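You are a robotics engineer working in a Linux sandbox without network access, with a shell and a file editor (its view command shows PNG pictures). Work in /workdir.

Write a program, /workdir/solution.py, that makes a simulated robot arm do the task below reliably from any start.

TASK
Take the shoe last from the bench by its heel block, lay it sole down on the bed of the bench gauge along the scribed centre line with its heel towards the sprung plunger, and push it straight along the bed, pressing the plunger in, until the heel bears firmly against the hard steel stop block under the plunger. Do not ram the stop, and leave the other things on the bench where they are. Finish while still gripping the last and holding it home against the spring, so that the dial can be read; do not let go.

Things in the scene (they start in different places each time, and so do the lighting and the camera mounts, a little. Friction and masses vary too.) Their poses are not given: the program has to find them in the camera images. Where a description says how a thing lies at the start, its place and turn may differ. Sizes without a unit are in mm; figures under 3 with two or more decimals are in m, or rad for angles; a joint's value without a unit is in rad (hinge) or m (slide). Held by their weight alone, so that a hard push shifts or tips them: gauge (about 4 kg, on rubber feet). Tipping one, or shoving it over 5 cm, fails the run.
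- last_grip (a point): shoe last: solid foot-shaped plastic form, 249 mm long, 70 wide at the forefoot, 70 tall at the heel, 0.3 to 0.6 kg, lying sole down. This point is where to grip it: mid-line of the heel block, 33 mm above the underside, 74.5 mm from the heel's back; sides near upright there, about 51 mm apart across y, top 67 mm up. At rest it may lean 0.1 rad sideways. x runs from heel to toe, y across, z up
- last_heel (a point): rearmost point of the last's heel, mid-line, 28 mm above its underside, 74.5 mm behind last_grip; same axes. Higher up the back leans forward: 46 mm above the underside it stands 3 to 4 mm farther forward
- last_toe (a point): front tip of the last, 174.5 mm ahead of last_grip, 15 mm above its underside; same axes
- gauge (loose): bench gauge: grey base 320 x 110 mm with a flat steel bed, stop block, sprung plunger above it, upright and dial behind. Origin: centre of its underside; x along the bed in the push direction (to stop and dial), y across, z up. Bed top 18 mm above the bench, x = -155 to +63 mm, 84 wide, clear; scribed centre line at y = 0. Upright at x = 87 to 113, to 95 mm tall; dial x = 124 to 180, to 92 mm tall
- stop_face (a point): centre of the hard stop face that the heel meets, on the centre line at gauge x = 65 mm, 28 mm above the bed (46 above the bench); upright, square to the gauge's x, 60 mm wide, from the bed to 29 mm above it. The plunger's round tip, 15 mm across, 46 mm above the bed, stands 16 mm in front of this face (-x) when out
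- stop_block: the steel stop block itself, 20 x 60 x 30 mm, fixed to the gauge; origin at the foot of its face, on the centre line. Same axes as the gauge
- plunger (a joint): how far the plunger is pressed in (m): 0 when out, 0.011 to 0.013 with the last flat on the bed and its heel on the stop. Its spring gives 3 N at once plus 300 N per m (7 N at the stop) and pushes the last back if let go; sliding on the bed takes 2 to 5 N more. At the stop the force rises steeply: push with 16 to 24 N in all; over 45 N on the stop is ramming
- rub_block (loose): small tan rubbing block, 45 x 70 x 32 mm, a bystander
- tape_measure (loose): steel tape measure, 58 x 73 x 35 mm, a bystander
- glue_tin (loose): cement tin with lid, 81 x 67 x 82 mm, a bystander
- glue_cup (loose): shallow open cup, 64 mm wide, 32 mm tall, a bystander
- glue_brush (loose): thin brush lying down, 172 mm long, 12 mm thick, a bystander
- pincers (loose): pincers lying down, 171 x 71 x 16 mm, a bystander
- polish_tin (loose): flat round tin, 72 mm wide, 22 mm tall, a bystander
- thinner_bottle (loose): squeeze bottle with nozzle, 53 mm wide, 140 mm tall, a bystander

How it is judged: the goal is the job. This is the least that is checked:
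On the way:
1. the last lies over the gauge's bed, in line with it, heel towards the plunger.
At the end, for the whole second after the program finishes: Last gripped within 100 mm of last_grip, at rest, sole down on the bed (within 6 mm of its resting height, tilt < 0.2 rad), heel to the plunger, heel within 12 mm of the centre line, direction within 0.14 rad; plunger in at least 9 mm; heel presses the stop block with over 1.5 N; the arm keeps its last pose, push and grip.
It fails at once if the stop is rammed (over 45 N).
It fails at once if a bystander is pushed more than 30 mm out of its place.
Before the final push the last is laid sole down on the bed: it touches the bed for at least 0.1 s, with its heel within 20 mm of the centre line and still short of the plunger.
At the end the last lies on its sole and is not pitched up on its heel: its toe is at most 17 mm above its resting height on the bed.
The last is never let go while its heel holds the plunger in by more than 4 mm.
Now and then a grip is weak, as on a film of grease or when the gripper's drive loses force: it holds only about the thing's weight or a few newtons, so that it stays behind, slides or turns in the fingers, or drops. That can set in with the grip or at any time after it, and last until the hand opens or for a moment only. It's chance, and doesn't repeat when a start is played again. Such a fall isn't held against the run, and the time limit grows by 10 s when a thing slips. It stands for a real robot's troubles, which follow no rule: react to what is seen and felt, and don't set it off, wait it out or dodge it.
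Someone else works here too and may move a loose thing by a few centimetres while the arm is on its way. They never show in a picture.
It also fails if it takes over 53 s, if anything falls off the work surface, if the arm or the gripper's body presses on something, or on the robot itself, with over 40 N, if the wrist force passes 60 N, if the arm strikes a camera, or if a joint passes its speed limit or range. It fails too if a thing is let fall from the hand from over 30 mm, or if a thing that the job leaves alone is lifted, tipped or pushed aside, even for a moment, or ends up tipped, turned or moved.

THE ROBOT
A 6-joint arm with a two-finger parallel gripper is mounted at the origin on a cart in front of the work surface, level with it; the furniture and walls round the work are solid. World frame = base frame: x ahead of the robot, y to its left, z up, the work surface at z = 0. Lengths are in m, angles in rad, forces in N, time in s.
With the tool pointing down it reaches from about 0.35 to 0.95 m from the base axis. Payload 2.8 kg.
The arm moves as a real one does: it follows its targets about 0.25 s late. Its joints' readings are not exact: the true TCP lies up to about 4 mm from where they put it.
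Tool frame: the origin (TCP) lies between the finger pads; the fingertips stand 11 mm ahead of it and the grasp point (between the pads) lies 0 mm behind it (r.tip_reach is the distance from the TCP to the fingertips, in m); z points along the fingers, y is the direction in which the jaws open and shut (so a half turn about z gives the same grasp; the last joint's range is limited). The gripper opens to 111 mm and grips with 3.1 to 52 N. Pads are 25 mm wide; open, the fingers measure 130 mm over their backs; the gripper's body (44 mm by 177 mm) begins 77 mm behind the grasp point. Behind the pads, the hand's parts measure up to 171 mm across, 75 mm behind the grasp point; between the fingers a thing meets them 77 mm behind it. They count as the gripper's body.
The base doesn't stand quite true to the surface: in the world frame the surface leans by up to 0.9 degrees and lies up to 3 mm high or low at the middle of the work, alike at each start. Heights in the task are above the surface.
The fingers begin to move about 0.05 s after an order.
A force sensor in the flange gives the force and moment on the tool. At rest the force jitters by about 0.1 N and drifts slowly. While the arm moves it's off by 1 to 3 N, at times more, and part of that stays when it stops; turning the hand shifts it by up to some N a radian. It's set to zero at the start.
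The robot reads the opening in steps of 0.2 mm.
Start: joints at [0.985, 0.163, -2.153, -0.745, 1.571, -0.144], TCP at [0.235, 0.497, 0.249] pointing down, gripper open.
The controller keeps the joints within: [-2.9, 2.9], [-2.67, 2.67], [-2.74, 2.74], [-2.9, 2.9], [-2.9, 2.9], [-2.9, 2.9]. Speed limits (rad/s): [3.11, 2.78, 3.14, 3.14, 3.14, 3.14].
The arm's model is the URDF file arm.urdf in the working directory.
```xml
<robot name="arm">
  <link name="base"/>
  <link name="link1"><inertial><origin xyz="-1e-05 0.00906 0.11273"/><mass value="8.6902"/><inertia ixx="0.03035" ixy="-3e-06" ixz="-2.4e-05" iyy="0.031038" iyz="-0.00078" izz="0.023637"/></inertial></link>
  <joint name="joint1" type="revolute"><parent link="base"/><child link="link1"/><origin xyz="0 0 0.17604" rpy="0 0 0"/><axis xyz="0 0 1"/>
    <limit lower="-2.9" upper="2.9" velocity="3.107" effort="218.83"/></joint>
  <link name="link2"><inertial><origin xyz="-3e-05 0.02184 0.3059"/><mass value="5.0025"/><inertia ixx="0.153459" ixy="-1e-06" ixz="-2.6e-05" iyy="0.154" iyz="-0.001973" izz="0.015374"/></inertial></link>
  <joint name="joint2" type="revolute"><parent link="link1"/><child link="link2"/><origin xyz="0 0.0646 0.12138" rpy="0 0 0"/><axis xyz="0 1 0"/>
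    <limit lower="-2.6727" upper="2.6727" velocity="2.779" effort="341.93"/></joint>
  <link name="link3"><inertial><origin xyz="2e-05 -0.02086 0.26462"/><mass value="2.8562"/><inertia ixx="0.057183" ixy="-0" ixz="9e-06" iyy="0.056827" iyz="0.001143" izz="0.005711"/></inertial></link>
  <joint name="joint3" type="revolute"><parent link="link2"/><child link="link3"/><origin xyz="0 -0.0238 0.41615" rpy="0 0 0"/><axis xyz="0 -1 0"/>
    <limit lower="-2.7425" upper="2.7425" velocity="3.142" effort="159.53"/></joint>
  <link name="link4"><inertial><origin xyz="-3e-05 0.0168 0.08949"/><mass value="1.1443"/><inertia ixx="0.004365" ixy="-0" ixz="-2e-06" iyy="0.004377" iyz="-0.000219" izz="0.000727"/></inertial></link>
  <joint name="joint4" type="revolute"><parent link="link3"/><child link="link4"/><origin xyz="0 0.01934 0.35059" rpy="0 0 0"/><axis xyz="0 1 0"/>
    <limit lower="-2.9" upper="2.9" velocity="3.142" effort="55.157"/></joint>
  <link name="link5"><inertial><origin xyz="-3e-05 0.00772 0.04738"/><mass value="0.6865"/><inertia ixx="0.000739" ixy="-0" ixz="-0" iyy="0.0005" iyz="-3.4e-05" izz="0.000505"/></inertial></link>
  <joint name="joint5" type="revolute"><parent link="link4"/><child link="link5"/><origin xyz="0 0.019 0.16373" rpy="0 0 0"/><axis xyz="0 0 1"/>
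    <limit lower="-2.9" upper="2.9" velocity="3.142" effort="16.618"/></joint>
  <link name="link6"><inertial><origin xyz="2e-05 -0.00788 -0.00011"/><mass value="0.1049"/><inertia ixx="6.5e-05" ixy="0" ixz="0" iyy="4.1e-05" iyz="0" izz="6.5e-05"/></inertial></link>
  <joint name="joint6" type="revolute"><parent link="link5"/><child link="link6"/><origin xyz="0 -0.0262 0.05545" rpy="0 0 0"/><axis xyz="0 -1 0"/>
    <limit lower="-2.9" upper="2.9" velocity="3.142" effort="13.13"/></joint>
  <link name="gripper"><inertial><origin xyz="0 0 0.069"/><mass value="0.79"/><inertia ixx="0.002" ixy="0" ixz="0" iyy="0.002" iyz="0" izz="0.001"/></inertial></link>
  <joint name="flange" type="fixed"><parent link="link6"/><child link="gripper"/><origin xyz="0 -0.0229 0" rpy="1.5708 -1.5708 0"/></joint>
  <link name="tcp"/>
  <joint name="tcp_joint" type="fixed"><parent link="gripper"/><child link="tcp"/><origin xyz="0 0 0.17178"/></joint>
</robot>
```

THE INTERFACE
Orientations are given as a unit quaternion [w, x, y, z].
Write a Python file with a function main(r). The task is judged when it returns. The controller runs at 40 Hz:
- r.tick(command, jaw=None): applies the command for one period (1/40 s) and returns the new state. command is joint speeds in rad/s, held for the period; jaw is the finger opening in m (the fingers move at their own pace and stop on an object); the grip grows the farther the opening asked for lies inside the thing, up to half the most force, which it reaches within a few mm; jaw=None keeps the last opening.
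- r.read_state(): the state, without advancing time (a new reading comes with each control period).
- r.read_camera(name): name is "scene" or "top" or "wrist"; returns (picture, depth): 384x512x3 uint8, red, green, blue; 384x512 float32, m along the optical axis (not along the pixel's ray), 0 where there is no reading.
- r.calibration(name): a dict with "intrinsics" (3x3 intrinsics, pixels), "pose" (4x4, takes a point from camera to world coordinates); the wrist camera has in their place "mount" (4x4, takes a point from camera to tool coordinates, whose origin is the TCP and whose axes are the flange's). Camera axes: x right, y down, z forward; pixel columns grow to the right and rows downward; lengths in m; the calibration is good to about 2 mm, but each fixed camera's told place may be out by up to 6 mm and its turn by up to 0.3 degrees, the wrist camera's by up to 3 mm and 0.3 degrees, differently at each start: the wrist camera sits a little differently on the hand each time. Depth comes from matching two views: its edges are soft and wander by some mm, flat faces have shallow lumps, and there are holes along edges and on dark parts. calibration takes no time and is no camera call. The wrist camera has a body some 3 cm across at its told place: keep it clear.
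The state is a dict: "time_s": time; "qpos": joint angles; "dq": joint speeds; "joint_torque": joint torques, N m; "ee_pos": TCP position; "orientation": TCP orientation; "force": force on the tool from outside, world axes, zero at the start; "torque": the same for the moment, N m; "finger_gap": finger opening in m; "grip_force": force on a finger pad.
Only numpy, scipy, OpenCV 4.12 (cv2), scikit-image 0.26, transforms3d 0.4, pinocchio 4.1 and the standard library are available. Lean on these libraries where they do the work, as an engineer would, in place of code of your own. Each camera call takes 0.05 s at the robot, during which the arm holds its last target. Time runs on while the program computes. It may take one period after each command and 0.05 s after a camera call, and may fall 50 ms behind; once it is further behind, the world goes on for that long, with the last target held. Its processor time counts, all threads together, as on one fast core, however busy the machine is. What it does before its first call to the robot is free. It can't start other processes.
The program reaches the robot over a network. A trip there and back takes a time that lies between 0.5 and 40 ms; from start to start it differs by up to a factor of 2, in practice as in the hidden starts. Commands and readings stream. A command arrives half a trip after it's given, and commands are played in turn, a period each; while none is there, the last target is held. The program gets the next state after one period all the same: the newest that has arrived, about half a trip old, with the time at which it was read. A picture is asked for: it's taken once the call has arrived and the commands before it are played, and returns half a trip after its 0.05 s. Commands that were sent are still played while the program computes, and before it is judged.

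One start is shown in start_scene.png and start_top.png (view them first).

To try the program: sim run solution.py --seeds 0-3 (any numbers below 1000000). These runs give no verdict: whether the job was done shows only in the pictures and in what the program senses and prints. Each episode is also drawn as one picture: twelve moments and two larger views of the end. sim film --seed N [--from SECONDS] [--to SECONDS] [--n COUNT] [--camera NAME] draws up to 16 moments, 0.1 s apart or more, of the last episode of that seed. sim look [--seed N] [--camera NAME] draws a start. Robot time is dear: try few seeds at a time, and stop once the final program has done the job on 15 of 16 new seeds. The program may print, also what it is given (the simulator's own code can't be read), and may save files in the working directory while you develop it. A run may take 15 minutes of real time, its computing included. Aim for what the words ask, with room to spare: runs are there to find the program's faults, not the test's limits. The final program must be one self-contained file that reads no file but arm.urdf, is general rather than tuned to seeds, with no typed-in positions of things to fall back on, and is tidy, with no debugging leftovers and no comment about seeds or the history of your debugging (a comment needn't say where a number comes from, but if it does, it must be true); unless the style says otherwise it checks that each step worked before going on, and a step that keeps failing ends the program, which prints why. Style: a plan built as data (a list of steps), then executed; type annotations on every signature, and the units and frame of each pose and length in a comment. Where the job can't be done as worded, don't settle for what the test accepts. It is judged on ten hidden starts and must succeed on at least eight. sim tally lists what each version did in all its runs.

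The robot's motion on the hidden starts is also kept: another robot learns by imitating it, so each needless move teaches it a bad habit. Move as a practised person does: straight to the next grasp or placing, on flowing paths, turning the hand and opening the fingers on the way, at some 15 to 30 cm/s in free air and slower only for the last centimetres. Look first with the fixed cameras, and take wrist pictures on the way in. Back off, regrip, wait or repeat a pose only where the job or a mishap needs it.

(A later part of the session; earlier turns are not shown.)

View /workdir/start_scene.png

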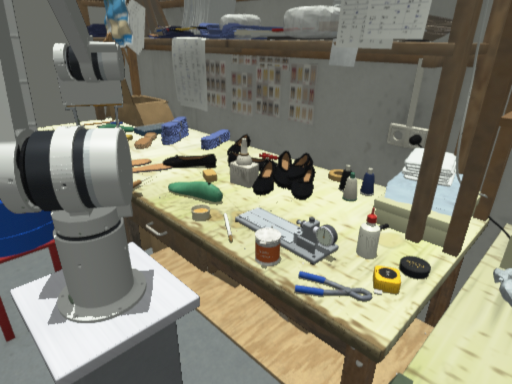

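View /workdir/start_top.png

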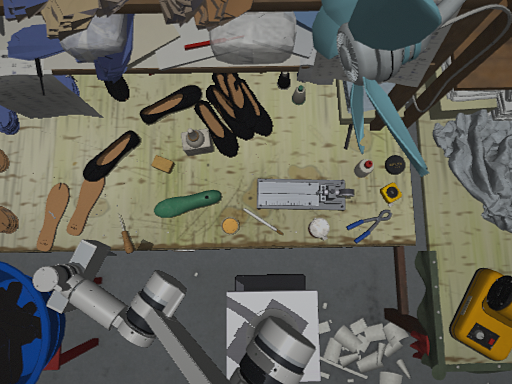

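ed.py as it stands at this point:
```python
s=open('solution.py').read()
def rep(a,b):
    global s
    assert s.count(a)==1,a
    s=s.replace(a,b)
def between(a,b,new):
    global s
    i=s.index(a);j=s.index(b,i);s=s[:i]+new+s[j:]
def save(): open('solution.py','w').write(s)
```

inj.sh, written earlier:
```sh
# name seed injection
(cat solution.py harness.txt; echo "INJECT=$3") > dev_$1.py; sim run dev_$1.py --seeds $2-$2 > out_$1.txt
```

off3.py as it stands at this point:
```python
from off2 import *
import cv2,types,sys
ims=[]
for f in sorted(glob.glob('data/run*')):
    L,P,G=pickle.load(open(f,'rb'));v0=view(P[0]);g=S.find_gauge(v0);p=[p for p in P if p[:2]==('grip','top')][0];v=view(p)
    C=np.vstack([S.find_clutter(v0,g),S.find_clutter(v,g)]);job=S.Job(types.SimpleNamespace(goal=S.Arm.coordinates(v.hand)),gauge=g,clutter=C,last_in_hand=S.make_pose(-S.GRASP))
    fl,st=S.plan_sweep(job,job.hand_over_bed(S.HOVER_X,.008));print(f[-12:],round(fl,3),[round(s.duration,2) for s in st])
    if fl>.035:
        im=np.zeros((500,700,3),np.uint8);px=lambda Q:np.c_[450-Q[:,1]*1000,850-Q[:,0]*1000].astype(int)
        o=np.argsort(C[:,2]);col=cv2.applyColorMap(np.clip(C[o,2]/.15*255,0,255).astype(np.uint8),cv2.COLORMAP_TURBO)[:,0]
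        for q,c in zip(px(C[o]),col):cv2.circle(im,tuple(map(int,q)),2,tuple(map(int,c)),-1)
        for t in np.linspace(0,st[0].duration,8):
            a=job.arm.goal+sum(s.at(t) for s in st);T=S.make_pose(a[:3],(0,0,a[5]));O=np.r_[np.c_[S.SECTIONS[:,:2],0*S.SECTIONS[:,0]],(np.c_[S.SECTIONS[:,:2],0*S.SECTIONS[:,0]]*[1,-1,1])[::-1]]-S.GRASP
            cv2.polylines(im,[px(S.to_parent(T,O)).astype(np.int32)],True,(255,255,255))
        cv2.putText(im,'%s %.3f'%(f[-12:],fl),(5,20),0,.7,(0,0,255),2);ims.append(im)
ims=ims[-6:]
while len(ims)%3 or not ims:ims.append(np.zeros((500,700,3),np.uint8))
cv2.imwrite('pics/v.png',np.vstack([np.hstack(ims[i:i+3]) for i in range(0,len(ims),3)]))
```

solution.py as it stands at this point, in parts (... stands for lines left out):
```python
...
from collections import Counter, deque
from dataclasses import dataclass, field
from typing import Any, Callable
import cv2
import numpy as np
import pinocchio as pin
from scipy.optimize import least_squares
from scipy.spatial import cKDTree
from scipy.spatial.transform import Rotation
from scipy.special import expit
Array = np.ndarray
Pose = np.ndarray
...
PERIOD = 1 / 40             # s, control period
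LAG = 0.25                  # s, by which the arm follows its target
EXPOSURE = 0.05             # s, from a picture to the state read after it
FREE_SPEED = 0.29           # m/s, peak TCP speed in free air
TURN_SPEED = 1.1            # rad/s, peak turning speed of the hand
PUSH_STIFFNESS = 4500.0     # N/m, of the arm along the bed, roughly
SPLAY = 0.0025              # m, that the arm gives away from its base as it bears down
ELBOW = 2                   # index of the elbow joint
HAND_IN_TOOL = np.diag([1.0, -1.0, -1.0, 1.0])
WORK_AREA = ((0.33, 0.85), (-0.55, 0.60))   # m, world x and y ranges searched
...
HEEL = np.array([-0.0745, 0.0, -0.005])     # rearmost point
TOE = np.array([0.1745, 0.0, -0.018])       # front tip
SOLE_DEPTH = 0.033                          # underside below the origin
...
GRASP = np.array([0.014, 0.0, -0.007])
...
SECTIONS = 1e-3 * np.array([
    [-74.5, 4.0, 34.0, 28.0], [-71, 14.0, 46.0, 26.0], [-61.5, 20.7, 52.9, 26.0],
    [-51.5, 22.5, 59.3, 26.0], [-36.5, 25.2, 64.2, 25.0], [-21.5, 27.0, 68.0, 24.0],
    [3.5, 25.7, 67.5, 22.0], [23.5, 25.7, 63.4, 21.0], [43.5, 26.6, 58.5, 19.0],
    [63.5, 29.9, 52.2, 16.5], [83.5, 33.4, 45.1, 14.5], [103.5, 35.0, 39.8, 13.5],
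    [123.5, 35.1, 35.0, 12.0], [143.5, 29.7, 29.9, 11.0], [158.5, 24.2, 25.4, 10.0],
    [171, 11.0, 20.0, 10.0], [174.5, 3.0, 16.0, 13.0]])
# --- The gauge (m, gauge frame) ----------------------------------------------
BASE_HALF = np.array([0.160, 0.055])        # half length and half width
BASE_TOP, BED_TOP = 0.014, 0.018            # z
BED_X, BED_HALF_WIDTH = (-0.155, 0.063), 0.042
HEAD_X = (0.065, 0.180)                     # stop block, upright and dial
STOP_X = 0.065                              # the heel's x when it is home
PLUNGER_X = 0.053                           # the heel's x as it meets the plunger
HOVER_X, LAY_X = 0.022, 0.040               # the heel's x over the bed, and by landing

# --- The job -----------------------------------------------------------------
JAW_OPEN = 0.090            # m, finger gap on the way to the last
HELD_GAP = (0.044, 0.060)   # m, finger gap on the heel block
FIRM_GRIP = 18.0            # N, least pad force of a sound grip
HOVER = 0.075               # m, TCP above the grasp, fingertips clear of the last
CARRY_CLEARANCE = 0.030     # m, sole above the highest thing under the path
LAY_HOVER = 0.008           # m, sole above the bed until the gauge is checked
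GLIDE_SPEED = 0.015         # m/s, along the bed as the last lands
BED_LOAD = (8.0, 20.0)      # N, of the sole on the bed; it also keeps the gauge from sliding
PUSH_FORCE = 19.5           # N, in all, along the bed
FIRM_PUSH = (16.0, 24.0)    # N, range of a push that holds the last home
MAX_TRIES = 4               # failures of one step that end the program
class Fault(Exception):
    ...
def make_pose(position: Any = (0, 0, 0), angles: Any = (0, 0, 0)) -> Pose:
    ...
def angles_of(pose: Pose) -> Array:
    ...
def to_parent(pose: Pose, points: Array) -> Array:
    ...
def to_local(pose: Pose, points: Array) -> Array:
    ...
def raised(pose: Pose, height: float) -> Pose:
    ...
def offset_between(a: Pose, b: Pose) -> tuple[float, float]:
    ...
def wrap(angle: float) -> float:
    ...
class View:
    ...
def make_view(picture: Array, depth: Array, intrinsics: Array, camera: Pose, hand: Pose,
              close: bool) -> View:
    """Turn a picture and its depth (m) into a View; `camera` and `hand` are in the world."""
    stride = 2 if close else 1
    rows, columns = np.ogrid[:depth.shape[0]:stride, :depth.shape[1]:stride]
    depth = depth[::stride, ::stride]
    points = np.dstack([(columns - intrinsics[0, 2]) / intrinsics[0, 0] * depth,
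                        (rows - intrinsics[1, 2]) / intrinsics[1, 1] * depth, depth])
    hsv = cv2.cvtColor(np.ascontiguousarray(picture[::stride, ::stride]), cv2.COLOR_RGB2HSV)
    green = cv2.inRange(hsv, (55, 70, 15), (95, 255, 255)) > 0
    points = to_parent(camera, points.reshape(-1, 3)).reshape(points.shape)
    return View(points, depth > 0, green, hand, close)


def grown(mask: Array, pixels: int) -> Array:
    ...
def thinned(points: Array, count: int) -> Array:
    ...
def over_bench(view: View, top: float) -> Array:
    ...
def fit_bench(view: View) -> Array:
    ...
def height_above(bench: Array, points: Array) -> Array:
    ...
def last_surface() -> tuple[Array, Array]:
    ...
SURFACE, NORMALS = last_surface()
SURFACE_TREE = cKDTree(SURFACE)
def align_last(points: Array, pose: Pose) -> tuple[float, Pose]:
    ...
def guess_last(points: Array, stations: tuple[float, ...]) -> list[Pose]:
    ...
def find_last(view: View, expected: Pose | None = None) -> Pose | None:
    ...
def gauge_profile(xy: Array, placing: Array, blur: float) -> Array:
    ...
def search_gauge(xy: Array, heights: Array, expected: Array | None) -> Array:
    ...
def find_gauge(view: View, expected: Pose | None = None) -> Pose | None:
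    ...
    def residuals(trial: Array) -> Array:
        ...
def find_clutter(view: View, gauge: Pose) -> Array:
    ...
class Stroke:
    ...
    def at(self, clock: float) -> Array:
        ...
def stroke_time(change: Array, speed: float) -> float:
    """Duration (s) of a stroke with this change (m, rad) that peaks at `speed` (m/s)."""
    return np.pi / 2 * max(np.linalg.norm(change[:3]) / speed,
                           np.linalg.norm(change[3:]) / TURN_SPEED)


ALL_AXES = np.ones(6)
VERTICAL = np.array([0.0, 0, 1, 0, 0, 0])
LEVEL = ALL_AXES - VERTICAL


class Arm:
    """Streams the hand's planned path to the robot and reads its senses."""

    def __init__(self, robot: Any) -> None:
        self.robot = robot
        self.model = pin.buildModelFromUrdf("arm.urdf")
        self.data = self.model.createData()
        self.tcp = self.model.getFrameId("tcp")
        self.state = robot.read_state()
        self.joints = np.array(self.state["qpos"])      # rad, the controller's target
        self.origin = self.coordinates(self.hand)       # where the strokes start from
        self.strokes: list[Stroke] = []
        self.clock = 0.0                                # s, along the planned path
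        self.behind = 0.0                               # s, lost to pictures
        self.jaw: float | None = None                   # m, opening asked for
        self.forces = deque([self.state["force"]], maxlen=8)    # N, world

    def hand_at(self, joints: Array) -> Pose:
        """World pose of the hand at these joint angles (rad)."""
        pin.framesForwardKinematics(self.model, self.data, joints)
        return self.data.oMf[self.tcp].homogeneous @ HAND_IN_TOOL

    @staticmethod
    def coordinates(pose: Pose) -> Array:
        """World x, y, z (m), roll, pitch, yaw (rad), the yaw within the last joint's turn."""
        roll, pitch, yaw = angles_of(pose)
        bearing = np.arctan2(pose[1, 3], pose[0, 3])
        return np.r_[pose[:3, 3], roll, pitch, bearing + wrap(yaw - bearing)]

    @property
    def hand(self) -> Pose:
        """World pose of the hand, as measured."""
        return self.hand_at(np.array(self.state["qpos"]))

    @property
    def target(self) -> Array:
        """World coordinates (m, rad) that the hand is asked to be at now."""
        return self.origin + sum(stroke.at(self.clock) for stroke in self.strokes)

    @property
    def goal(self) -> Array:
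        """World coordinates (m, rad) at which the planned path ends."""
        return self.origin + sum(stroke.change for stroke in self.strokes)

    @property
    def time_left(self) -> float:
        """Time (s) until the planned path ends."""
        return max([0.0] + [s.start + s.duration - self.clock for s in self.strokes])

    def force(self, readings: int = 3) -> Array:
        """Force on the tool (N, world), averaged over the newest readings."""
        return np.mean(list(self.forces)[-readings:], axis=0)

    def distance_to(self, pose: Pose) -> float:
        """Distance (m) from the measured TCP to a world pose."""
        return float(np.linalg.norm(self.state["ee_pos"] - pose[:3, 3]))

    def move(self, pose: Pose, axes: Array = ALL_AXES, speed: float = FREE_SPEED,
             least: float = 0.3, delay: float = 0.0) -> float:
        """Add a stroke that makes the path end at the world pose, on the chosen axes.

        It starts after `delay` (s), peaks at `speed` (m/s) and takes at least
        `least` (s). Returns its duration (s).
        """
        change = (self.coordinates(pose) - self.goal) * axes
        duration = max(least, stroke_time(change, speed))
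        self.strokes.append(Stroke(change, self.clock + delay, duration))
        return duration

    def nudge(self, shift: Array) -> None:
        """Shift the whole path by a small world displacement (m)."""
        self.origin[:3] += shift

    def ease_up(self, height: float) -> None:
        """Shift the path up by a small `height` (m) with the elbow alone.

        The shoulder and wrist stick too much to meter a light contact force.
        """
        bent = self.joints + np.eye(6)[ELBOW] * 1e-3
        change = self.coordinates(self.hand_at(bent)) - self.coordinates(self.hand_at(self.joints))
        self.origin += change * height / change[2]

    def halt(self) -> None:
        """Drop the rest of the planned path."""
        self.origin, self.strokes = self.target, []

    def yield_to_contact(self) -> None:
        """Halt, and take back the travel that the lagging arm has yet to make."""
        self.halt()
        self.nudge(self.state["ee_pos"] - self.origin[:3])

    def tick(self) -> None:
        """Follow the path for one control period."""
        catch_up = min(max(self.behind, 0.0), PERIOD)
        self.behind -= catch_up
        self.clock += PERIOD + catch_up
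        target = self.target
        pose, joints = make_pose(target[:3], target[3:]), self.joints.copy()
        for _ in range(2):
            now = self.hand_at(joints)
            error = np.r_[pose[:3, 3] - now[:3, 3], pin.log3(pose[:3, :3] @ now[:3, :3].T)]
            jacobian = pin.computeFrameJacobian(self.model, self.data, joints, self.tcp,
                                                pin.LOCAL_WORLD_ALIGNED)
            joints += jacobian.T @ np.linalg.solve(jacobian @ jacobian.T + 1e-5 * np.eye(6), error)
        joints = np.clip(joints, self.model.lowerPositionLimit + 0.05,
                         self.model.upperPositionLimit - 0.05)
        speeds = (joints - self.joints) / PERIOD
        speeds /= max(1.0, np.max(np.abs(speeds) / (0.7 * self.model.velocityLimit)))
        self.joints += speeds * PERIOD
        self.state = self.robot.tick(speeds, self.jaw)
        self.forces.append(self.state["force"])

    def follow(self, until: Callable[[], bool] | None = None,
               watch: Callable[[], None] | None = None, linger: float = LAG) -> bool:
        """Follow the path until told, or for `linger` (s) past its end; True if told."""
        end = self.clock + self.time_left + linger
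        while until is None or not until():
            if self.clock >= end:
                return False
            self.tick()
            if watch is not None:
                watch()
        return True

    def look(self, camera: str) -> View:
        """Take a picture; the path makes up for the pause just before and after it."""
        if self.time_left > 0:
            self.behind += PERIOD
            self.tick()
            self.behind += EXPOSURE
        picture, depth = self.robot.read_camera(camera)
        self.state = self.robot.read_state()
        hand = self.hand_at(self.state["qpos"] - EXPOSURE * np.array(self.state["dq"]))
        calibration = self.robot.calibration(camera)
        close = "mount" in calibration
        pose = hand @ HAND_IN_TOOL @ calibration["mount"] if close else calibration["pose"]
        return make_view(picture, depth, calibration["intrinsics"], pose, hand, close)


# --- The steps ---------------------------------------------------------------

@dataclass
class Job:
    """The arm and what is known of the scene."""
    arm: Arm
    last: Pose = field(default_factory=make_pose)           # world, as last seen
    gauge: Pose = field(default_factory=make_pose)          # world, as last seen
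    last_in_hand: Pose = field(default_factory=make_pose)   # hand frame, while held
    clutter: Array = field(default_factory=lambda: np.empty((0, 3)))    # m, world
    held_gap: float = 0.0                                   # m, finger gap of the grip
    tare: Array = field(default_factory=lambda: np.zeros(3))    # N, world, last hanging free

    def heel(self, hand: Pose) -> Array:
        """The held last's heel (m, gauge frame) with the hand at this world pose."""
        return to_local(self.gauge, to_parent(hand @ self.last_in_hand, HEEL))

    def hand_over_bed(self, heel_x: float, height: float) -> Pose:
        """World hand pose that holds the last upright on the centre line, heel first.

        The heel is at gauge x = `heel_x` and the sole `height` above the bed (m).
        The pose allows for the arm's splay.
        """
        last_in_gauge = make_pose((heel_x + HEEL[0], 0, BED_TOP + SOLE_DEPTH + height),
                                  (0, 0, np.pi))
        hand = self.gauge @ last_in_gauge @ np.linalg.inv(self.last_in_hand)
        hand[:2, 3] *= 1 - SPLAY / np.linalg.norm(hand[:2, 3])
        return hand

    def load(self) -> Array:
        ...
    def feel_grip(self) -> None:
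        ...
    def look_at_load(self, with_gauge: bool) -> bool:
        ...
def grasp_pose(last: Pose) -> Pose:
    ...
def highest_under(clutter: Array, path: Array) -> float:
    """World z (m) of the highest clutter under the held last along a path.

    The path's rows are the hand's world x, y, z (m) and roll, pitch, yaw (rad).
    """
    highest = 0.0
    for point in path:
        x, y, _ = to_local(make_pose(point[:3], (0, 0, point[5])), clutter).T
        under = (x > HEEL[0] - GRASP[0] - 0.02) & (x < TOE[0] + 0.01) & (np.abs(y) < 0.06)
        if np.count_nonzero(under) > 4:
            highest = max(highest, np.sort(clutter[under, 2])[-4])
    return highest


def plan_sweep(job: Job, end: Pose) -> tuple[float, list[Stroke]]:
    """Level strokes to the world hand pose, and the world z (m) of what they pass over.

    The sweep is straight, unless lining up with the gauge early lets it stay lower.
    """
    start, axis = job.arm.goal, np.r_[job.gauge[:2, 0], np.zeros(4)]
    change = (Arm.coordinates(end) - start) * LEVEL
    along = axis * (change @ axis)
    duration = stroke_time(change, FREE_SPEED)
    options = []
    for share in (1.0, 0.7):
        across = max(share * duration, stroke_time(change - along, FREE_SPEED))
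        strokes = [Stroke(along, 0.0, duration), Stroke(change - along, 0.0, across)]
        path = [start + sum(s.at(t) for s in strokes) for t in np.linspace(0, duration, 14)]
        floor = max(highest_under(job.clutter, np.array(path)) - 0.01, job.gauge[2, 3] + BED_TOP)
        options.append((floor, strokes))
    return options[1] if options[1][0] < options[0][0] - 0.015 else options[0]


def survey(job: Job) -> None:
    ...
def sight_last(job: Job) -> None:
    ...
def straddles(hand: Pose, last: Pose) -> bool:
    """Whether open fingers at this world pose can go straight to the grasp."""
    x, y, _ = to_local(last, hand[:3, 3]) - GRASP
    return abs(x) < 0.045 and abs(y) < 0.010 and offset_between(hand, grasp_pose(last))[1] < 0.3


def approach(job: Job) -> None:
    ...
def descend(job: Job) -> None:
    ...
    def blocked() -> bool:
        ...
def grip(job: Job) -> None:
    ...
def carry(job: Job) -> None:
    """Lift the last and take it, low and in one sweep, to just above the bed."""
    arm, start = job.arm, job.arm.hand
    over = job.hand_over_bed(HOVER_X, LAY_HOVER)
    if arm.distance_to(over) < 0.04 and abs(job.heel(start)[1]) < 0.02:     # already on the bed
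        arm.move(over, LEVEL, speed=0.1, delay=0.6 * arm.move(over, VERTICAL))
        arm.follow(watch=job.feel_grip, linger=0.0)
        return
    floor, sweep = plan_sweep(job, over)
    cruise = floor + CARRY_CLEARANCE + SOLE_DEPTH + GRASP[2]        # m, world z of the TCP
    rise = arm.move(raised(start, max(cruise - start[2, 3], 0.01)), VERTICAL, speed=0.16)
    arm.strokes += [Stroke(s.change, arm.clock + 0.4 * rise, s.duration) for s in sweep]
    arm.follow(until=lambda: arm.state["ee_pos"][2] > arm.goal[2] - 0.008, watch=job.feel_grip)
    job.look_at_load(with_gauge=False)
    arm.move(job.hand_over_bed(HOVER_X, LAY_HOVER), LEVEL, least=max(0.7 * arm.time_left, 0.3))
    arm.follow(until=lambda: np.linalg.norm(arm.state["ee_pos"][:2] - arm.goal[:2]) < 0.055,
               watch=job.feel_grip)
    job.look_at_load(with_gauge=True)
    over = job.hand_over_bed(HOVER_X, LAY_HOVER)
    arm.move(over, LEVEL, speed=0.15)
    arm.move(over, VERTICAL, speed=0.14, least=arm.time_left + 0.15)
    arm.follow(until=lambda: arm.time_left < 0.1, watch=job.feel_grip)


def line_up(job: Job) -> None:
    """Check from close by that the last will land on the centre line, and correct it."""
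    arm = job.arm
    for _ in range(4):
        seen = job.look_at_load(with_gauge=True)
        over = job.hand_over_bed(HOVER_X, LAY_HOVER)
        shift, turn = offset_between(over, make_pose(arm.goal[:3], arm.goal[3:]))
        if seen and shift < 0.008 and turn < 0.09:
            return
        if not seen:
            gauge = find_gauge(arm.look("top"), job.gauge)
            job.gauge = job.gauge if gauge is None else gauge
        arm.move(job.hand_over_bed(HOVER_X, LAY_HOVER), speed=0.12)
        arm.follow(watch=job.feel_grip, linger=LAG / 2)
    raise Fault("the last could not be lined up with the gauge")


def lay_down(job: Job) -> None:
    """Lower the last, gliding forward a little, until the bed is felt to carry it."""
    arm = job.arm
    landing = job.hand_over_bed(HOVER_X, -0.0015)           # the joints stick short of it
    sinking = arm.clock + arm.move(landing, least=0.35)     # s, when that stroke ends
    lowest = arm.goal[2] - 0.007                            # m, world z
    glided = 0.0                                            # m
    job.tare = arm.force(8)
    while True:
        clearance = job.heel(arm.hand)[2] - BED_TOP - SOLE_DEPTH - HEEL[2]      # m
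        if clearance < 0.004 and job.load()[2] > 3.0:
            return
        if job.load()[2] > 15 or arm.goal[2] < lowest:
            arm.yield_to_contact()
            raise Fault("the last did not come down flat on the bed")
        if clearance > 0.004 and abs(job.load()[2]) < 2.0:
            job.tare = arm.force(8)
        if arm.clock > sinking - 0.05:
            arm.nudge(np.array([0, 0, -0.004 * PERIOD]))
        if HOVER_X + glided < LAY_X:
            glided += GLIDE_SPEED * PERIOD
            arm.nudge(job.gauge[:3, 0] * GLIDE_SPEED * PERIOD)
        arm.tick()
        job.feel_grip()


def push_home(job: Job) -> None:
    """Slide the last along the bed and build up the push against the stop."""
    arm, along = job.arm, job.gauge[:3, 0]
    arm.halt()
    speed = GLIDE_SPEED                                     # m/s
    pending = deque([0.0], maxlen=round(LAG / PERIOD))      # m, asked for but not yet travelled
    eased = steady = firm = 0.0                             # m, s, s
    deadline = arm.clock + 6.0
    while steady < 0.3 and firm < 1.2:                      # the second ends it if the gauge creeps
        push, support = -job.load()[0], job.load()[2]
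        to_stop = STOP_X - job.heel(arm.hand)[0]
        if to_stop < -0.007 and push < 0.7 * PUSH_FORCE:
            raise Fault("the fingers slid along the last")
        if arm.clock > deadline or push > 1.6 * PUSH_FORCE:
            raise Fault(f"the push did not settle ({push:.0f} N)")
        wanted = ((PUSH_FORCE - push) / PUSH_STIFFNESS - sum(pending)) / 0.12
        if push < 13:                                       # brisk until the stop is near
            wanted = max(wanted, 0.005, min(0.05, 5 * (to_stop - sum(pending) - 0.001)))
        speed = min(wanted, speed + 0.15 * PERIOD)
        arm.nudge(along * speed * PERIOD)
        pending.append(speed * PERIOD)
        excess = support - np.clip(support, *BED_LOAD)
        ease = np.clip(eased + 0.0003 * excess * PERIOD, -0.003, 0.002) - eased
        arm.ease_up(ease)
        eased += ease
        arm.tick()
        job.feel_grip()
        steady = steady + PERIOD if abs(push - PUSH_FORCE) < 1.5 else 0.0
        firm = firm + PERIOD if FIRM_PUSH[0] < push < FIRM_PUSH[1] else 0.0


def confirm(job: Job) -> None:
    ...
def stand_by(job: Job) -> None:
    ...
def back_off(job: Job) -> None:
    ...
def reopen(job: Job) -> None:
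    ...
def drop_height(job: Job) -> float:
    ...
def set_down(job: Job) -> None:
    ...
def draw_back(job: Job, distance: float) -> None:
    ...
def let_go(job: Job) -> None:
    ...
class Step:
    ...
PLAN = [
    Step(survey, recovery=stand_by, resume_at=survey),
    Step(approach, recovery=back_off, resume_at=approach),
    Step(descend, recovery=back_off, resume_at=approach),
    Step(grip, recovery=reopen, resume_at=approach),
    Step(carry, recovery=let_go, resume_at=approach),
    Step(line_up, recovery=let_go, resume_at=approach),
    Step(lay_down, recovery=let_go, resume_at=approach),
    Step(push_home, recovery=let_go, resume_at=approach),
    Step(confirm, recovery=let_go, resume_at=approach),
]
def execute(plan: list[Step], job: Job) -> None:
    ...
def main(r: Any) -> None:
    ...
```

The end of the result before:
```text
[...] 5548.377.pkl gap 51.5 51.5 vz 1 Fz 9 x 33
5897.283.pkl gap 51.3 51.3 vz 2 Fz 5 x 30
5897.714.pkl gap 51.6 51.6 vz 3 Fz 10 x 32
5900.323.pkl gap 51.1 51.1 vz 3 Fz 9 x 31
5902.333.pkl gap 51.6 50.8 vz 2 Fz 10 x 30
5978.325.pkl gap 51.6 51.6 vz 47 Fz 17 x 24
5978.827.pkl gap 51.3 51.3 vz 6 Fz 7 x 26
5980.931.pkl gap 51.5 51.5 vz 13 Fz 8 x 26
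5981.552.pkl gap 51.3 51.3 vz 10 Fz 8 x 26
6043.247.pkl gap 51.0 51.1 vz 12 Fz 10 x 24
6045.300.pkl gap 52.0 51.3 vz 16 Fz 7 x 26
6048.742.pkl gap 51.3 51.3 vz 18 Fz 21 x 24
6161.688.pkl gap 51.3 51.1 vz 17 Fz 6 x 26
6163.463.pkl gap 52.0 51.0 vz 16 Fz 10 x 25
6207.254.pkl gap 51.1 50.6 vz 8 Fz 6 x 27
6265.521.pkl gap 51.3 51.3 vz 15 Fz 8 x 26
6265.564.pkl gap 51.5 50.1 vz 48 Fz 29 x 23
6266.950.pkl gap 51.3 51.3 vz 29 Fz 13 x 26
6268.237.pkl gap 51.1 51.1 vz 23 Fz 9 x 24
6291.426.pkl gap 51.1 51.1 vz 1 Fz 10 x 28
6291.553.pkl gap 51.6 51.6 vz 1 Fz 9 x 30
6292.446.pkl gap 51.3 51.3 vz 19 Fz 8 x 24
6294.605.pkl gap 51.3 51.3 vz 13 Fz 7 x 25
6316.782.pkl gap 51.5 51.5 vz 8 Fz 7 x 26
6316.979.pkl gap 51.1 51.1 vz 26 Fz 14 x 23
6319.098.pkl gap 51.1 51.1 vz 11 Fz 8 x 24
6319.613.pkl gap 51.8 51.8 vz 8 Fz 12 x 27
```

```bash
cd /workdir; python - <<'E'
from ed import *
rep("HOVER_X, LAY_X = 0.022, 0.040               # the heel's x over the bed, and by landing",
"""HOVER_X, TIGHT_HOVER_X = 0.023, 0.037       # the heel's x over the bed; with a thing behind it
LAY_X = 0.042                               # the heel's greatest x as it lands""")
rep("""    return View(points, depth > 0, green, hand, close)
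""","""    view = View(points, depth > 0, green, hand, close)
    if not close:                           # far depth is biased, and the bench is at z = 0
        points[..., 2] -= fit_bench(view) @ (*np.mean(WORK_AREA, axis=1), 1)
    return view
""")
rep('''        x, y, _ = to_local(make_pose(point[:3], (0, 0, point[5])), clutter).T
        under = (x > HEEL[0] - GRASP[0] - 0.02) & (x < TOE[0] + 0.01) & (np.abs(y) < 0.06)
''','''        x, y, _ = (to_local(make_pose(point[:3], (0, 0, point[5])), clutter) + GRASP).T
        aside = np.maximum(np.abs(y) - np.interp(x, SECTIONS[:, 0], SECTIONS[:, 1]), 0)
        under = np.hypot(x - np.clip(x, HEEL[0], TOE[0]), aside) < 0.022
''')
rep("max(highest_under(job.clutter, np.array(path)) - 0.01, job.gauge[2, 3] + BED_TOP)","max(highest_under(job.clutter, np.array(path)) - 0.005, job.gauge[2, 3] + BED_TOP)")
rep('''    x, y, _ = to_local(last, hand[:3, 3]) - GRASP
    return abs(x) < 0.045 and abs(y) < 0.010 and offset_between(hand, grasp_pose(last))[1] < 0.3
''','''    grasp = grasp_pose(last)
    x, y, _ = to_local(make_pose(grasp[:3, 3], (0, 0, angles_of(grasp)[2])), hand[:3, 3])
    return abs(x) < 0.045 and abs(y) < 0.010 and offset_between(hand, grasp)[1] < 0.3
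''')
rep('''    held_gap: float = 0.0 ''','''    hover_x: float = HOVER_X                                # m, gauge x of the heel over the bed
    held_gap: float = 0.0 ''')
rep('''    def hand_over_bed(self, heel_x: float, height: float) -> Pose:''','''    def clearance(self) -> float:
        """Height (m) of the held last's sole above the bed, at the heel."""
        return self.heel(self.arm.hand)[2] - HEEL[2] - SOLE_DEPTH - BED_TOP

    def hand_over_bed(self, height: float) -> Pose:''')
rep("The heel is at gauge x = `heel_x` and","The heel is at gauge x = `hover_x` and")
rep("make_pose((heel_x + HEEL[0]","make_pose((self.hover_x + HEEL[0]")
import ed
ed.s=ed.s.replace("hand_over_bed(HOVER_X, ","hand_over_bed(")
rep('''    over = job.hand_over_bed(LAY_HOVER)
    if arm.distance_to(over) < 0.04''','''    behind = highest_under(job.clutter, Arm.coordinates(job.hand_over_bed(0.0))[None])
    if behind > job.gauge[2, 3] + BED_TOP:                          # the toe overhangs the gauge
        job.hover_x = TIGHT_HOVER_X
    over = job.hand_over_bed(LAY_HOVER)
    if arm.distance_to(over) < 0.04''')
rep("    floor, sweep = plan_sweep(job, over)\n","    floor, sweep = plan_sweep(job, over)\n")
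rep('''    arm.move(job.hand_over_bed(LAY_HOVER), LEVEL, least=max(0.7 * arm.time_left, 0.3))
''','''    short = make_pose(job.gauge[:3, 0] * (HOVER_X - job.hover_x))   # until the gauge is seen close
    arm.move(short @ job.hand_over_bed(LAY_HOVER), LEVEL, least=max(0.7 * arm.time_left, 0.3))
''')
rep('''        if seen and shift < 0.008 and turn < 0.09:
            return
''','''        if seen and shift < 0.008 and turn < 0.09:
            arm.follow(until=lambda: job.clearance() < LAY_HOVER + 0.009, watch=job.feel_grip)
            return
''')
rep("        clearance = job.heel(arm.hand)[2] - BED_TOP - SOLE_DEPTH - HEEL[2]      # m\n","        clearance = job.clearance()\n")
rep("if HOVER_X + glided < LAY_X:","if job.hover_x + glided < LAY_X:")
rep('''        if push < 13:                                       # brisk until the stop is near
            wanted = max(wanted, 0.005, min(0.05, 5 * (to_stop - sum(pending) - 0.001)))
''','''        excess = support - np.clip(support, *BED_LOAD)
        if push < 13:                                       # brisk until the stop is near
            wanted = max(wanted, 0.005, min(0.05, 5 * (to_stop - sum(pending) - 0.001)))
        else:                                               # easing up would wedge the heel
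            excess = min(excess, 0.0)
''')
rep('''        excess = support - np.clip(support, *BED_LOAD)
        ease =''','''        ease =''')
save()
E
OMP_NUM_THREADS=1 python - <<'E' 2>&1 | tail -30 | cut -c1-30 | paste - - - -
s=open('/workdir/off3.py').read().replace("S.HOVER_X,.008",".008");exec(s)
E
cat >> harness.txt <<'E'
def drop(step,after,dur):
    def f(s,jaw):
        t=s.r.read_state()['time_s']
        if not s.done and s.step==step and t>s.t0+after: s.done=True;s.tw=t;print('   DROP at',t)
        return .058 if s.done and t<s.tw+dur else jaw
    return f
E
bash inj.sh a 21 "drop('carry',1.5,.25)" & bash inj.sh b 23 "drop('carry',1.65,.25)" & bash inj.sh c 20 "mk('push_home',1.0,depth=2.5)" & bash inj.sh d 25 "drop('carry',1.35,.25)" & wait; cat out_[abcd].txt | grep -vE 'survey'
```

```text
5542.129.pkl 0.018 [np.float64	5545.590.pkl 0.018 [np.float64	5548.377.pkl 0.017 [np.float64	5897.283.pkl 0.018 [np.float64
5897.714.pkl 0.019 [np.float64	5900.323.pkl 0.019 [np.float64	5902.333.pkl 0.017 [np.float64	5978.325.pkl 0.019 [np.float64
5978.827.pkl 0.018 [np.float64	5980.931.pkl 0.018 [np.float64	5981.552.pkl 0.019 [np.float64	6043.247.pkl 0.018 [np.float64
6045.300.pkl 0.019 [np.float64	6048.742.pkl 0.025 [np.float64	6161.688.pkl 0.024 [np.float64	6163.463.pkl 0.019 [np.float64
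6207.254.pkl 0.018 [np.float64	6265.521.pkl 0.018 [np.float64	6265.564.pkl 0.022 [np.float64	6266.950.pkl 0.019 [np.float64
6268.237.pkl 0.04 [np.float64(	6291.426.pkl 0.019 [np.float64	6291.553.pkl 0.019 [np.float64	6292.446.pkl 0.018 [np.float64
6294.605.pkl 0.017 [np.float64	6316.782.pkl 0.018 [np.float64	6316.979.pkl 0.018 [np.float64	6319.098.pkl 0.018 [np.float64
6319.613.pkl 0.018 [np.float64			
seed 21: ran (13.47 s, 0.05 s of it while the program computed)
  peaks (forces smoothed over 0.04 s; joint_speed as a share of its limit): {'wrist_N': 25.77, 'joint_speed': 0.28}
  printed:
       1.38 approach last 441.6 317.0 36.9 | -0.124 -0.001 1.111   inhand -46.0 -94.6 -133.5 | -0.123 0.000 -0.033
       1.67 approach last 441.5 316.4 36.3 | -0.119 0.001 1.117   inhand -29.9 -34.8 -98.0 | -0.117 -0.001 -0.029
       2.51 grip GAUGE 503.0 -149.5 -0.4 | -0.000 0.004 -1.590
       2.58 grip last 440.3 317.2 35.8 | -0.101 0.002 1.108   inhand -8.4 1.9 5.9 | 0.010 -0.008 -0.006
       3.57 carry last 446.9 314.1 80.5 | -0.069 0.006 1.140   inhand -12.5 0.2 5.3 | 0.057 0.015 0.006
       DROP at 4.3917
    4.5 s, carry failed: the grip lost its force
       4.81 let_go last 469.5 79.4 36.0 | -0.041 0.008 1.351   inhand 16.8 23.0 -42.3 | 0.006 0.022 -0.046
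       5.35 let_go last 466.1 80.7 35.3 | -0.172 -0.003 1.356   inhand 28.7 26.7 -42.6 | -0.134 0.014 -0.055
       5.52 let_go last 468.3 80.3 35.8 | -0.081 0.006 1.353   inhand 29.0 24.4 -42.2 | -0.043 0.023 -0.058
       5.68 let_go last 470.5 80.5 36.2 | -0.011 0.016 1.350   inhand 29.6 22.3 -41.9 | 0.027 0.034 -0.061
       5.85 let_go last 469.3 80.4 36.0 | -0.058 0.010 1.353   inhand 29.4 23.5 -42.1 | -0.020 0.028 -0.058
       6.02 let_go last 466.4 80.6 35.3 | -0.145 -0.003 1.354   inhand 29.1 26.3 -42.6 | -0.107 0.014 -0.057
       6.18 let_go last 468.9 80.7 35.9 | -0.077 0.011 1.354   inhand 29.6 23.9 -42.1 | -0.039 0.028 -0.056
       6.35 let_go last 467.7 80.5 35.6 | -0.097 0.003 1.353   inhand 29.2 25.1 -42.4 | -0.060 0.020 -0.057
       6.69 approach last 467.8 80.2 35.1 | -0.081 0.003 1.350   inhand 29.1 23.7 -43.7 | -0.047 0.020 -0.060
       7.56 grip GAUGE 502.2 -149.4 -0.4 | -0.003 0.004 -1.582
       7.62 grip last 467.6 81.8 35.7 | -0.112 0.003 1.352   inhand -8.7 -0.8 3.0 | -0.040 0.001 0.007
       8.66 carry last 478.4 63.5 81.2 | -0.123 0.009 1.393   inhand -11.5 0.5 5.7 | -0.036 0.005 0.007
       9.18 carry last 495.6 -57.4 82.9 | -0.067 0.006 1.527   inhand -12.0 0.3 5.8 | -0.050 0.006 0.014
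       9.18 carry GAUGE 499.6 -154.7 3.2 | -0.002 -0.002 -1.582
       9.57 line_up last 500.7 -104.4 81.0 | -0.061 0.002 1.566   inhand -12.1 0.1 5.8 | -0.059 0.007 0.017
       9.57 line_up GAUGE 500.0 -153.7 3.3 | -0.003 -0.002 -1.572
       12.13 confirm last 499.1 -143.4 53.6 | -0.033 0.001 1.558   inhand -11.9 0.5 5.9 | -0.027 0.007 0.003
       12.13 confirm GAUGE 499.6 -153.7 2.9 | -0.003 -0.004 -1.577
    The last is home: push 19.8 N, heel -0.6 mm from the stop and -1.0 mm off the line, skew -0.01, roll -0.04, pitch -0.00 rad
    /workdir/data/run_1799226487.380.pkl []
seed 21 drawn, picture: /workdir/pics/film_42_21.png
1 run
seed 23: stopped at 26.53 s: the force at the wrist passed 60 N (26.53 s, 0.15 s of it while the program computed)
  peaks (forces smoothed over 0.04 s; joint_speed as a share of its limit): {'wrist_N': 65.05, 'joint_speed': 0.4}; upsets: ['shoe_last was moved 27 mm at 1.0 s']
  printed:
       1.46 approach last 468.1 316.2 39.6 | -0.116 0.003 1.241   inhand -29.2 -103.5 -127.3 | -0.114 0.006 0.010
       1.77 approach last 468.1 316.3 38.2 | -0.115 0.004 1.239   inhand -4.7 -44.4 -92.4 | -0.112 0.002 -0.022
       2.65 grip GAUGE 622.8 -80.6 -0.1 | -0.006 0.001 -1.588
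       2.72 grip last 468.2 318.0 37.7 | -0.120 0.004 1.241   inhand -7.6 1.9 5.4 | -0.011 -0.005 0.007
       3.84 carry last 478.4 307.9 97.5 | -0.104 0.013 1.263   inhand -12.1 0.2 5.1 | 0.016 0.016 0.002
       DROP at 4.6917
    4.8 s, carry failed: the grip lost its force
       5.11 let_go last 574.9 93.9 52.4 | -0.395 0.115 1.503   inhand 36.0 24.6 -47.7 | -0.367 0.127 0.001
       5.66 let_go last 522.7 53.7 40.2 | 0.814 -0.002 1.433   inhand 3.6 77.2 -54.8 | 0.829 0.015 -0.080
       5.83 let_go last 537.6 172.7 27.1 | 0.452 -0.169 -1.682   inhand 123.3 69.6 -69.8 | 0.438 -0.186 3.091
       6.00 let_go last 518.1 161.3 31.3 | -0.835 -0.057 -1.142   inhand 110.9 88.3 -65.1 | -0.856 -0.063 -2.653
       6.17 let_go last 516.1 163.3 31.6 | -0.875 -0.047 -1.120   inhand 112.7 90.4 -64.8 | -0.896 -0.053 -2.631
       6.34 let_go last 537.1 172.5 26.8 | 0.433 -0.176 -1.678   inhand 123.2 70.2 -70.1 | 0.418 -0.192 3.096
       6.51 let_go last 536.6 172.7 26.8 | 0.432 -0.174 -1.674   inhand 123.4 70.6 -69.9 | 0.417 -0.190 3.100
       11.31 approach last 526.0 201.0 30.3 | 0.121 -0.187 -1.468   inhand -54.1 -33.3 -50.8 | -0.137 0.040 0.193
       12.20 grip GAUGE 622.6 -77.7 -0.5 | -0.005 0.001 -1.570
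       12.28 grip last 525.2 203.0 31.5 | 0.122 -0.148 -1.475   inhand -16.9 0.0 6.8 | 0.003 0.040 -0.009
    13.6 s, carry failed: the last slipped in the fingers
       13.87 let_go last 533.2 205.0 159.9 | 0.077 0.543 -1.388   inhand -15.2 6.3 27.7 | -0.098 0.714 -0.130
       16.07 let_go last 535.2 204.0 36.7 | 0.426 -0.195 -1.535   inhand -22.3 7.2 9.8 | 0.274 -0.037 -0.164
       16.61 let_go last 550.7 199.0 32.8 | 0.137 -0.151 -1.640   inhand -15.2 17.1 1.1 | -0.034 -0.012 -0.271
       16.78 let_go last 549.5 198.9 32.2 | 0.110 -0.155 -1.625   inhand -15.4 18.3 1.3 | -0.054 -0.011 -0.258
       17.20 approach last 546.9 201.1 31.4 | 0.145 -0.157 -1.616   inhand -20.6 19.2 -11.6 | -0.002 -0.008 -0.251
       18.07 grip GAUGE 622.0 -77.3 -0.5 | -0.007 0.000 -1.569
       18.14 grip last 549.2 193.9 31.8 | 0.152 -0.146 -1.628   inhand -11.9 2.7 2.9 | 0.012 0.010 -0.008
    18.5 s, grip failed: the fingers closed to 44 mm, not on the heel block
       19.04 reopen last 543.9 194.4 33.4 | 0.078 -0.127 -1.567   inhand -7.0 -3.9 7.4 | -0.061 0.037 0.044
       19.23 reopen last 544.2 195.0 33.3 | 0.090 -0.127 -1.574   inhand -7.7 -3.2 7.8 | -0.047 0.036 0.037
       19.66 grip GAUGE 622.7 -77.2 -0.4 | -0.007 0.001 -1.580
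       19.73 grip last 544.4 195.4 33.5 | 0.103 -0.130 -1.580   inhand -9.3 -1.9 5.5 | -0.008 0.008 0.002
       21.35 carry last 551.0 189.8 156.9 | -0.012 0.548 -1.495   inhand -12.8 2.6 18.9 | -0.137 0.662 -0.108
    21.4 s, carry failed: the last sits 12 mm and 0.68 rad off in the hand
       21.64 let_go last 550.1 181.6 159.2 | -0.008 0.544 -1.405   inhand -12.8 2.7 18.5 | -0.118 0.656 -0.111
       23.79 let_go last 546.0 181.5 34.8 | 0.007 -0.295 -1.243   inhand -16.8 -4.3 -0.3 | -0.072 -0.167 0.114
       24.33 let_go last 533.7 68.2 28.5 | 0.888 -0.173 1.313   inhand 88.5 -46.0 -17.0 | 1.029 -0.233 2.625
       24.53 let_go last 566.9 179.5 33.8 | 0.151 -0.138 -1.870   inhand -11.0 14.9 -4.5 | 0.017 -0.079 -0.516
       24.73 let_go last 566.9 179.0 33.8 | 0.138 -0.139 -1.864   inhand -10.5 15.4 -4.2 | 0.004 -0.078 -0.511
       25.52 approach last None   inhand None
       25.62 approach last None   inhand None
       25.72 approach last 564.3 160.9 24.6 | 0.370 -0.180 -1.924   inhand -10.3 0.4 -77.0 | 0.230 -0.084 -0.276
    /workdir/data/run_1799226517.929.pkl []
seed 23 drawn, picture: /workdir/pics/film_41_23.png
1 run
seed 20: ran (15.07 s, 0.05 s of it while the program computed)
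  peaks (forces smoothed over 0.04 s; joint_speed as a share of its limit): {'wrist_N': 28.62, 'joint_speed': 0.42}; upsets: ['shoe_last was moved 26 mm at 1.1 s']
  printed:
       1.57 approach last 394.7 251.5 36.9 | -0.107 0.003 1.288   inhand -69.8 -57.0 -131.4 | -0.102 0.009 0.005
       1.95 approach last 395.8 250.4 35.7 | -0.122 0.005 1.297   inhand -25.5 2.4 -95.8 | -0.103 0.013 -0.030
       2.85 grip GAUGE 503.2 -36.3 0.5 | -0.006 -0.001 -1.271
       2.92 grip last 394.4 252.5 36.3 | -0.105 0.006 1.286   inhand -8.4 3.0 5.1 | 0.012 -0.001 -0.006
       3.93 carry last 407.0 240.6 79.6 | -0.094 0.021 1.361   inhand -12.3 0.1 6.4 | 0.033 0.021 0.012
       4.76 carry last 473.0 51.9 79.5 | 0.016 0.012 1.804   inhand -11.2 0.0 6.1 | 0.027 0.022 0.013
       4.76 carry GAUGE 506.8 -32.1 3.6 | -0.007 -0.005 -1.238
       5.17 line_up last 487.2 18.0 78.2 | 0.048 0.006 1.888   inhand -12.5 0.2 6.4 | 0.044 0.021 0.006
       5.17 line_up GAUGE 505.5 -31.7 2.8 | -0.010 -0.004 -1.245
       INJECT at 6.8167
    8.1 s, push_home failed: the fingers slid along the last
       8.47 let_go last 494.8 -10.7 53.7 | -0.101 0.011 1.910   inhand 11.0 1.2 8.3 | -0.111 0.027 0.020
       8.94 let_go last 495.1 -11.5 53.8 | -0.103 0.007 1.911   inhand 10.5 1.1 8.4 | -0.113 0.023 0.020
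       9.12 let_go last 494.9 -11.1 53.8 | -0.091 0.006 1.909   inhand 10.9 1.2 8.4 | -0.101 0.023 0.018
       9.75 grip GAUGE 504.6 -37.1 0.6 | -0.006 -0.001 -1.273
       9.82 grip last 494.5 -11.0 53.8 | -0.075 0.005 1.899   inhand -7.0 0.5 9.6 | 0.006 0.002 -0.003
       10.88 line_up last 486.3 6.2 58.5 | -0.041 0.005 1.903   inhand -12.8 0.3 6.5 | -0.011 0.007 0.003
       10.88 line_up GAUGE 505.3 -30.6 3.1 | -0.008 -0.005 -1.247
       13.72 confirm last 503.2 -22.2 54.0 | 0.002 0.001 1.889   inhand -13.1 0.6 6.8 | 0.003 0.005 -0.005
       13.72 confirm GAUGE 505.5 -30.5 3.1 | -0.007 -0.005 -1.243
    The last is home: push 20.3 N, heel +1.1 mm from the stop and -0.5 mm off the line, skew -0.01, roll -0.01, pitch -0.00 rad
    /workdir/data/run_1799226488.735.pkl [26.0, 26.0, 26.0, 26.0, 26.0, 14.8, 3.2, 2.2, 0.1, 0.1, 0.1, 0.7, 3.6, 8.6, 7.1, 1.2]
seed 20 drawn, picture: /workdir/pics/film_43_20.png
1 run
seed 25: ran (11.42 s, 0.05 s of it while the program computed)
  peaks (forces smoothed over 0.04 s; joint_speed as a share of its limit): {'wrist_N': 8.94, 'joint_speed': 0.48}
  printed:
       1.57 approach last 459.4 234.3 35.5 | -0.116 -0.006 1.795   inhand -113.9 -76.6 -130.7 | -0.109 -0.003 0.194
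       1.94 approach last 458.6 236.7 34.7 | -0.115 -0.001 1.793   inhand -57.5 -16.1 -95.8 | -0.095 0.005 0.033
       2.81 grip GAUGE 599.4 -76.5 0.3 | -0.007 -0.001 -1.495
       2.88 grip last 458.8 236.8 34.6 | -0.121 0.003 1.795   inhand -14.5 -2.8 4.0 | -0.013 0.004 0.001
       3.87 carry last 469.9 225.4 77.1 | -0.136 0.013 1.781   inhand -13.8 2.2 5.0 | -0.011 0.011 -0.005
       DROP at 4.5417
    4.6 s, carry failed: the grip lost its force
       4.96 let_go last 572.9 39.0 58.2 | 0.389 0.158 1.687   inhand 23.9 3.0 -16.6 | 0.401 0.165 0.020
       5.42 let_go last 578.3 35.6 55.2 | 0.566 0.102 1.619   inhand 26.4 2.0 -20.6 | 0.574 0.111 -0.048
       5.59 let_go last 579.3 36.9 55.8 | 0.621 0.130 1.590   inhand 27.9 1.0 -20.1 | 0.629 0.140 -0.076
       5.76 let_go last 579.1 36.6 55.9 | 0.619 0.127 1.587   inhand 27.6 1.1 -19.9 | 0.627 0.137 -0.079
       6.28 approach last 579.0 37.8 56.8 | 0.610 0.128 1.592   inhand 27.1 -1.3 -40.9 | 0.607 0.145 -0.080
       7.12 grip GAUGE 600.9 -78.3 0.3 | -0.008 -0.001 -1.521
       7.18 grip last 579.3 37.8 56.7 | 0.629 0.133 1.592   inhand -11.5 -4.2 4.3 | 0.325 0.008 -0.000
    7.2 s, grip failed: the last sits 6 mm and 0.33 rad off in the hand
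       7.45 reopen last 579.3 37.6 57.5 | 0.628 0.134 1.588   inhand -13.8 -2.1 5.2 | 0.331 0.005 -0.005
       7.62 reopen last 579.2 37.7 57.3 | 0.629 0.133 1.589   inhand -13.9 -1.9 5.8 | 0.331 0.004 -0.004
       8.01 grip GAUGE 598.1 -75.9 0.1 | -0.006 -0.001 -1.495
       8.07 grip last 579.0 38.3 57.2 | 0.627 0.133 1.588   inhand -13.3 -1.0 5.5 | 0.331 0.002 -0.002
    8.1 s, grip failed: the last sits 2 mm and 0.33 rad off in the hand
       8.34 reopen last 579.1 38.1 57.2 | 0.633 0.134 1.588   inhand -13.5 -1.1 5.5 | 0.336 0.001 -0.001
       8.51 reopen last 579.0 38.2 57.1 | 0.635 0.133 1.588   inhand -13.4 -1.1 5.4 | 0.339 -0.000 -0.001
       8.90 grip GAUGE 599.1 -75.5 0.2 | -0.006 -0.001 -1.507
       8.97 grip last 579.3 37.4 57.3 | 0.626 0.132 1.591   inhand -14.4 -1.4 5.6 | 0.329 0.000 0.003
    9.0 s, grip failed: the last sits 2 mm and 0.33 rad off in the hand
       9.23 reopen last 579.1 37.6 57.5 | 0.638 0.137 1.586   inhand -14.5 -1.5 6.1 | 0.341 0.002 -0.003
       9.40 reopen last 579.3 37.4 57.4 | 0.636 0.135 1.588   inhand -14.6 -1.8 6.0 | 0.338 0.001 -0.000
       9.79 grip GAUGE 599.7 -78.9 0.0 | -0.006 -0.000 -1.512
       9.86 grip last 579.2 37.6 57.2 | 0.628 0.132 1.590   inhand -14.5 -1.8 6.0 | 0.329 -0.001 0.003
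    9.9 s, grip failed: the last sits 2 mm and 0.33 rad off in the hand
    Giving up: grip failed 4 times
    /workdir/data/run_1799226485.769.pkl []
seed 25 drawn, picture: /workdir/pics/film_40_25.png
1 run
```

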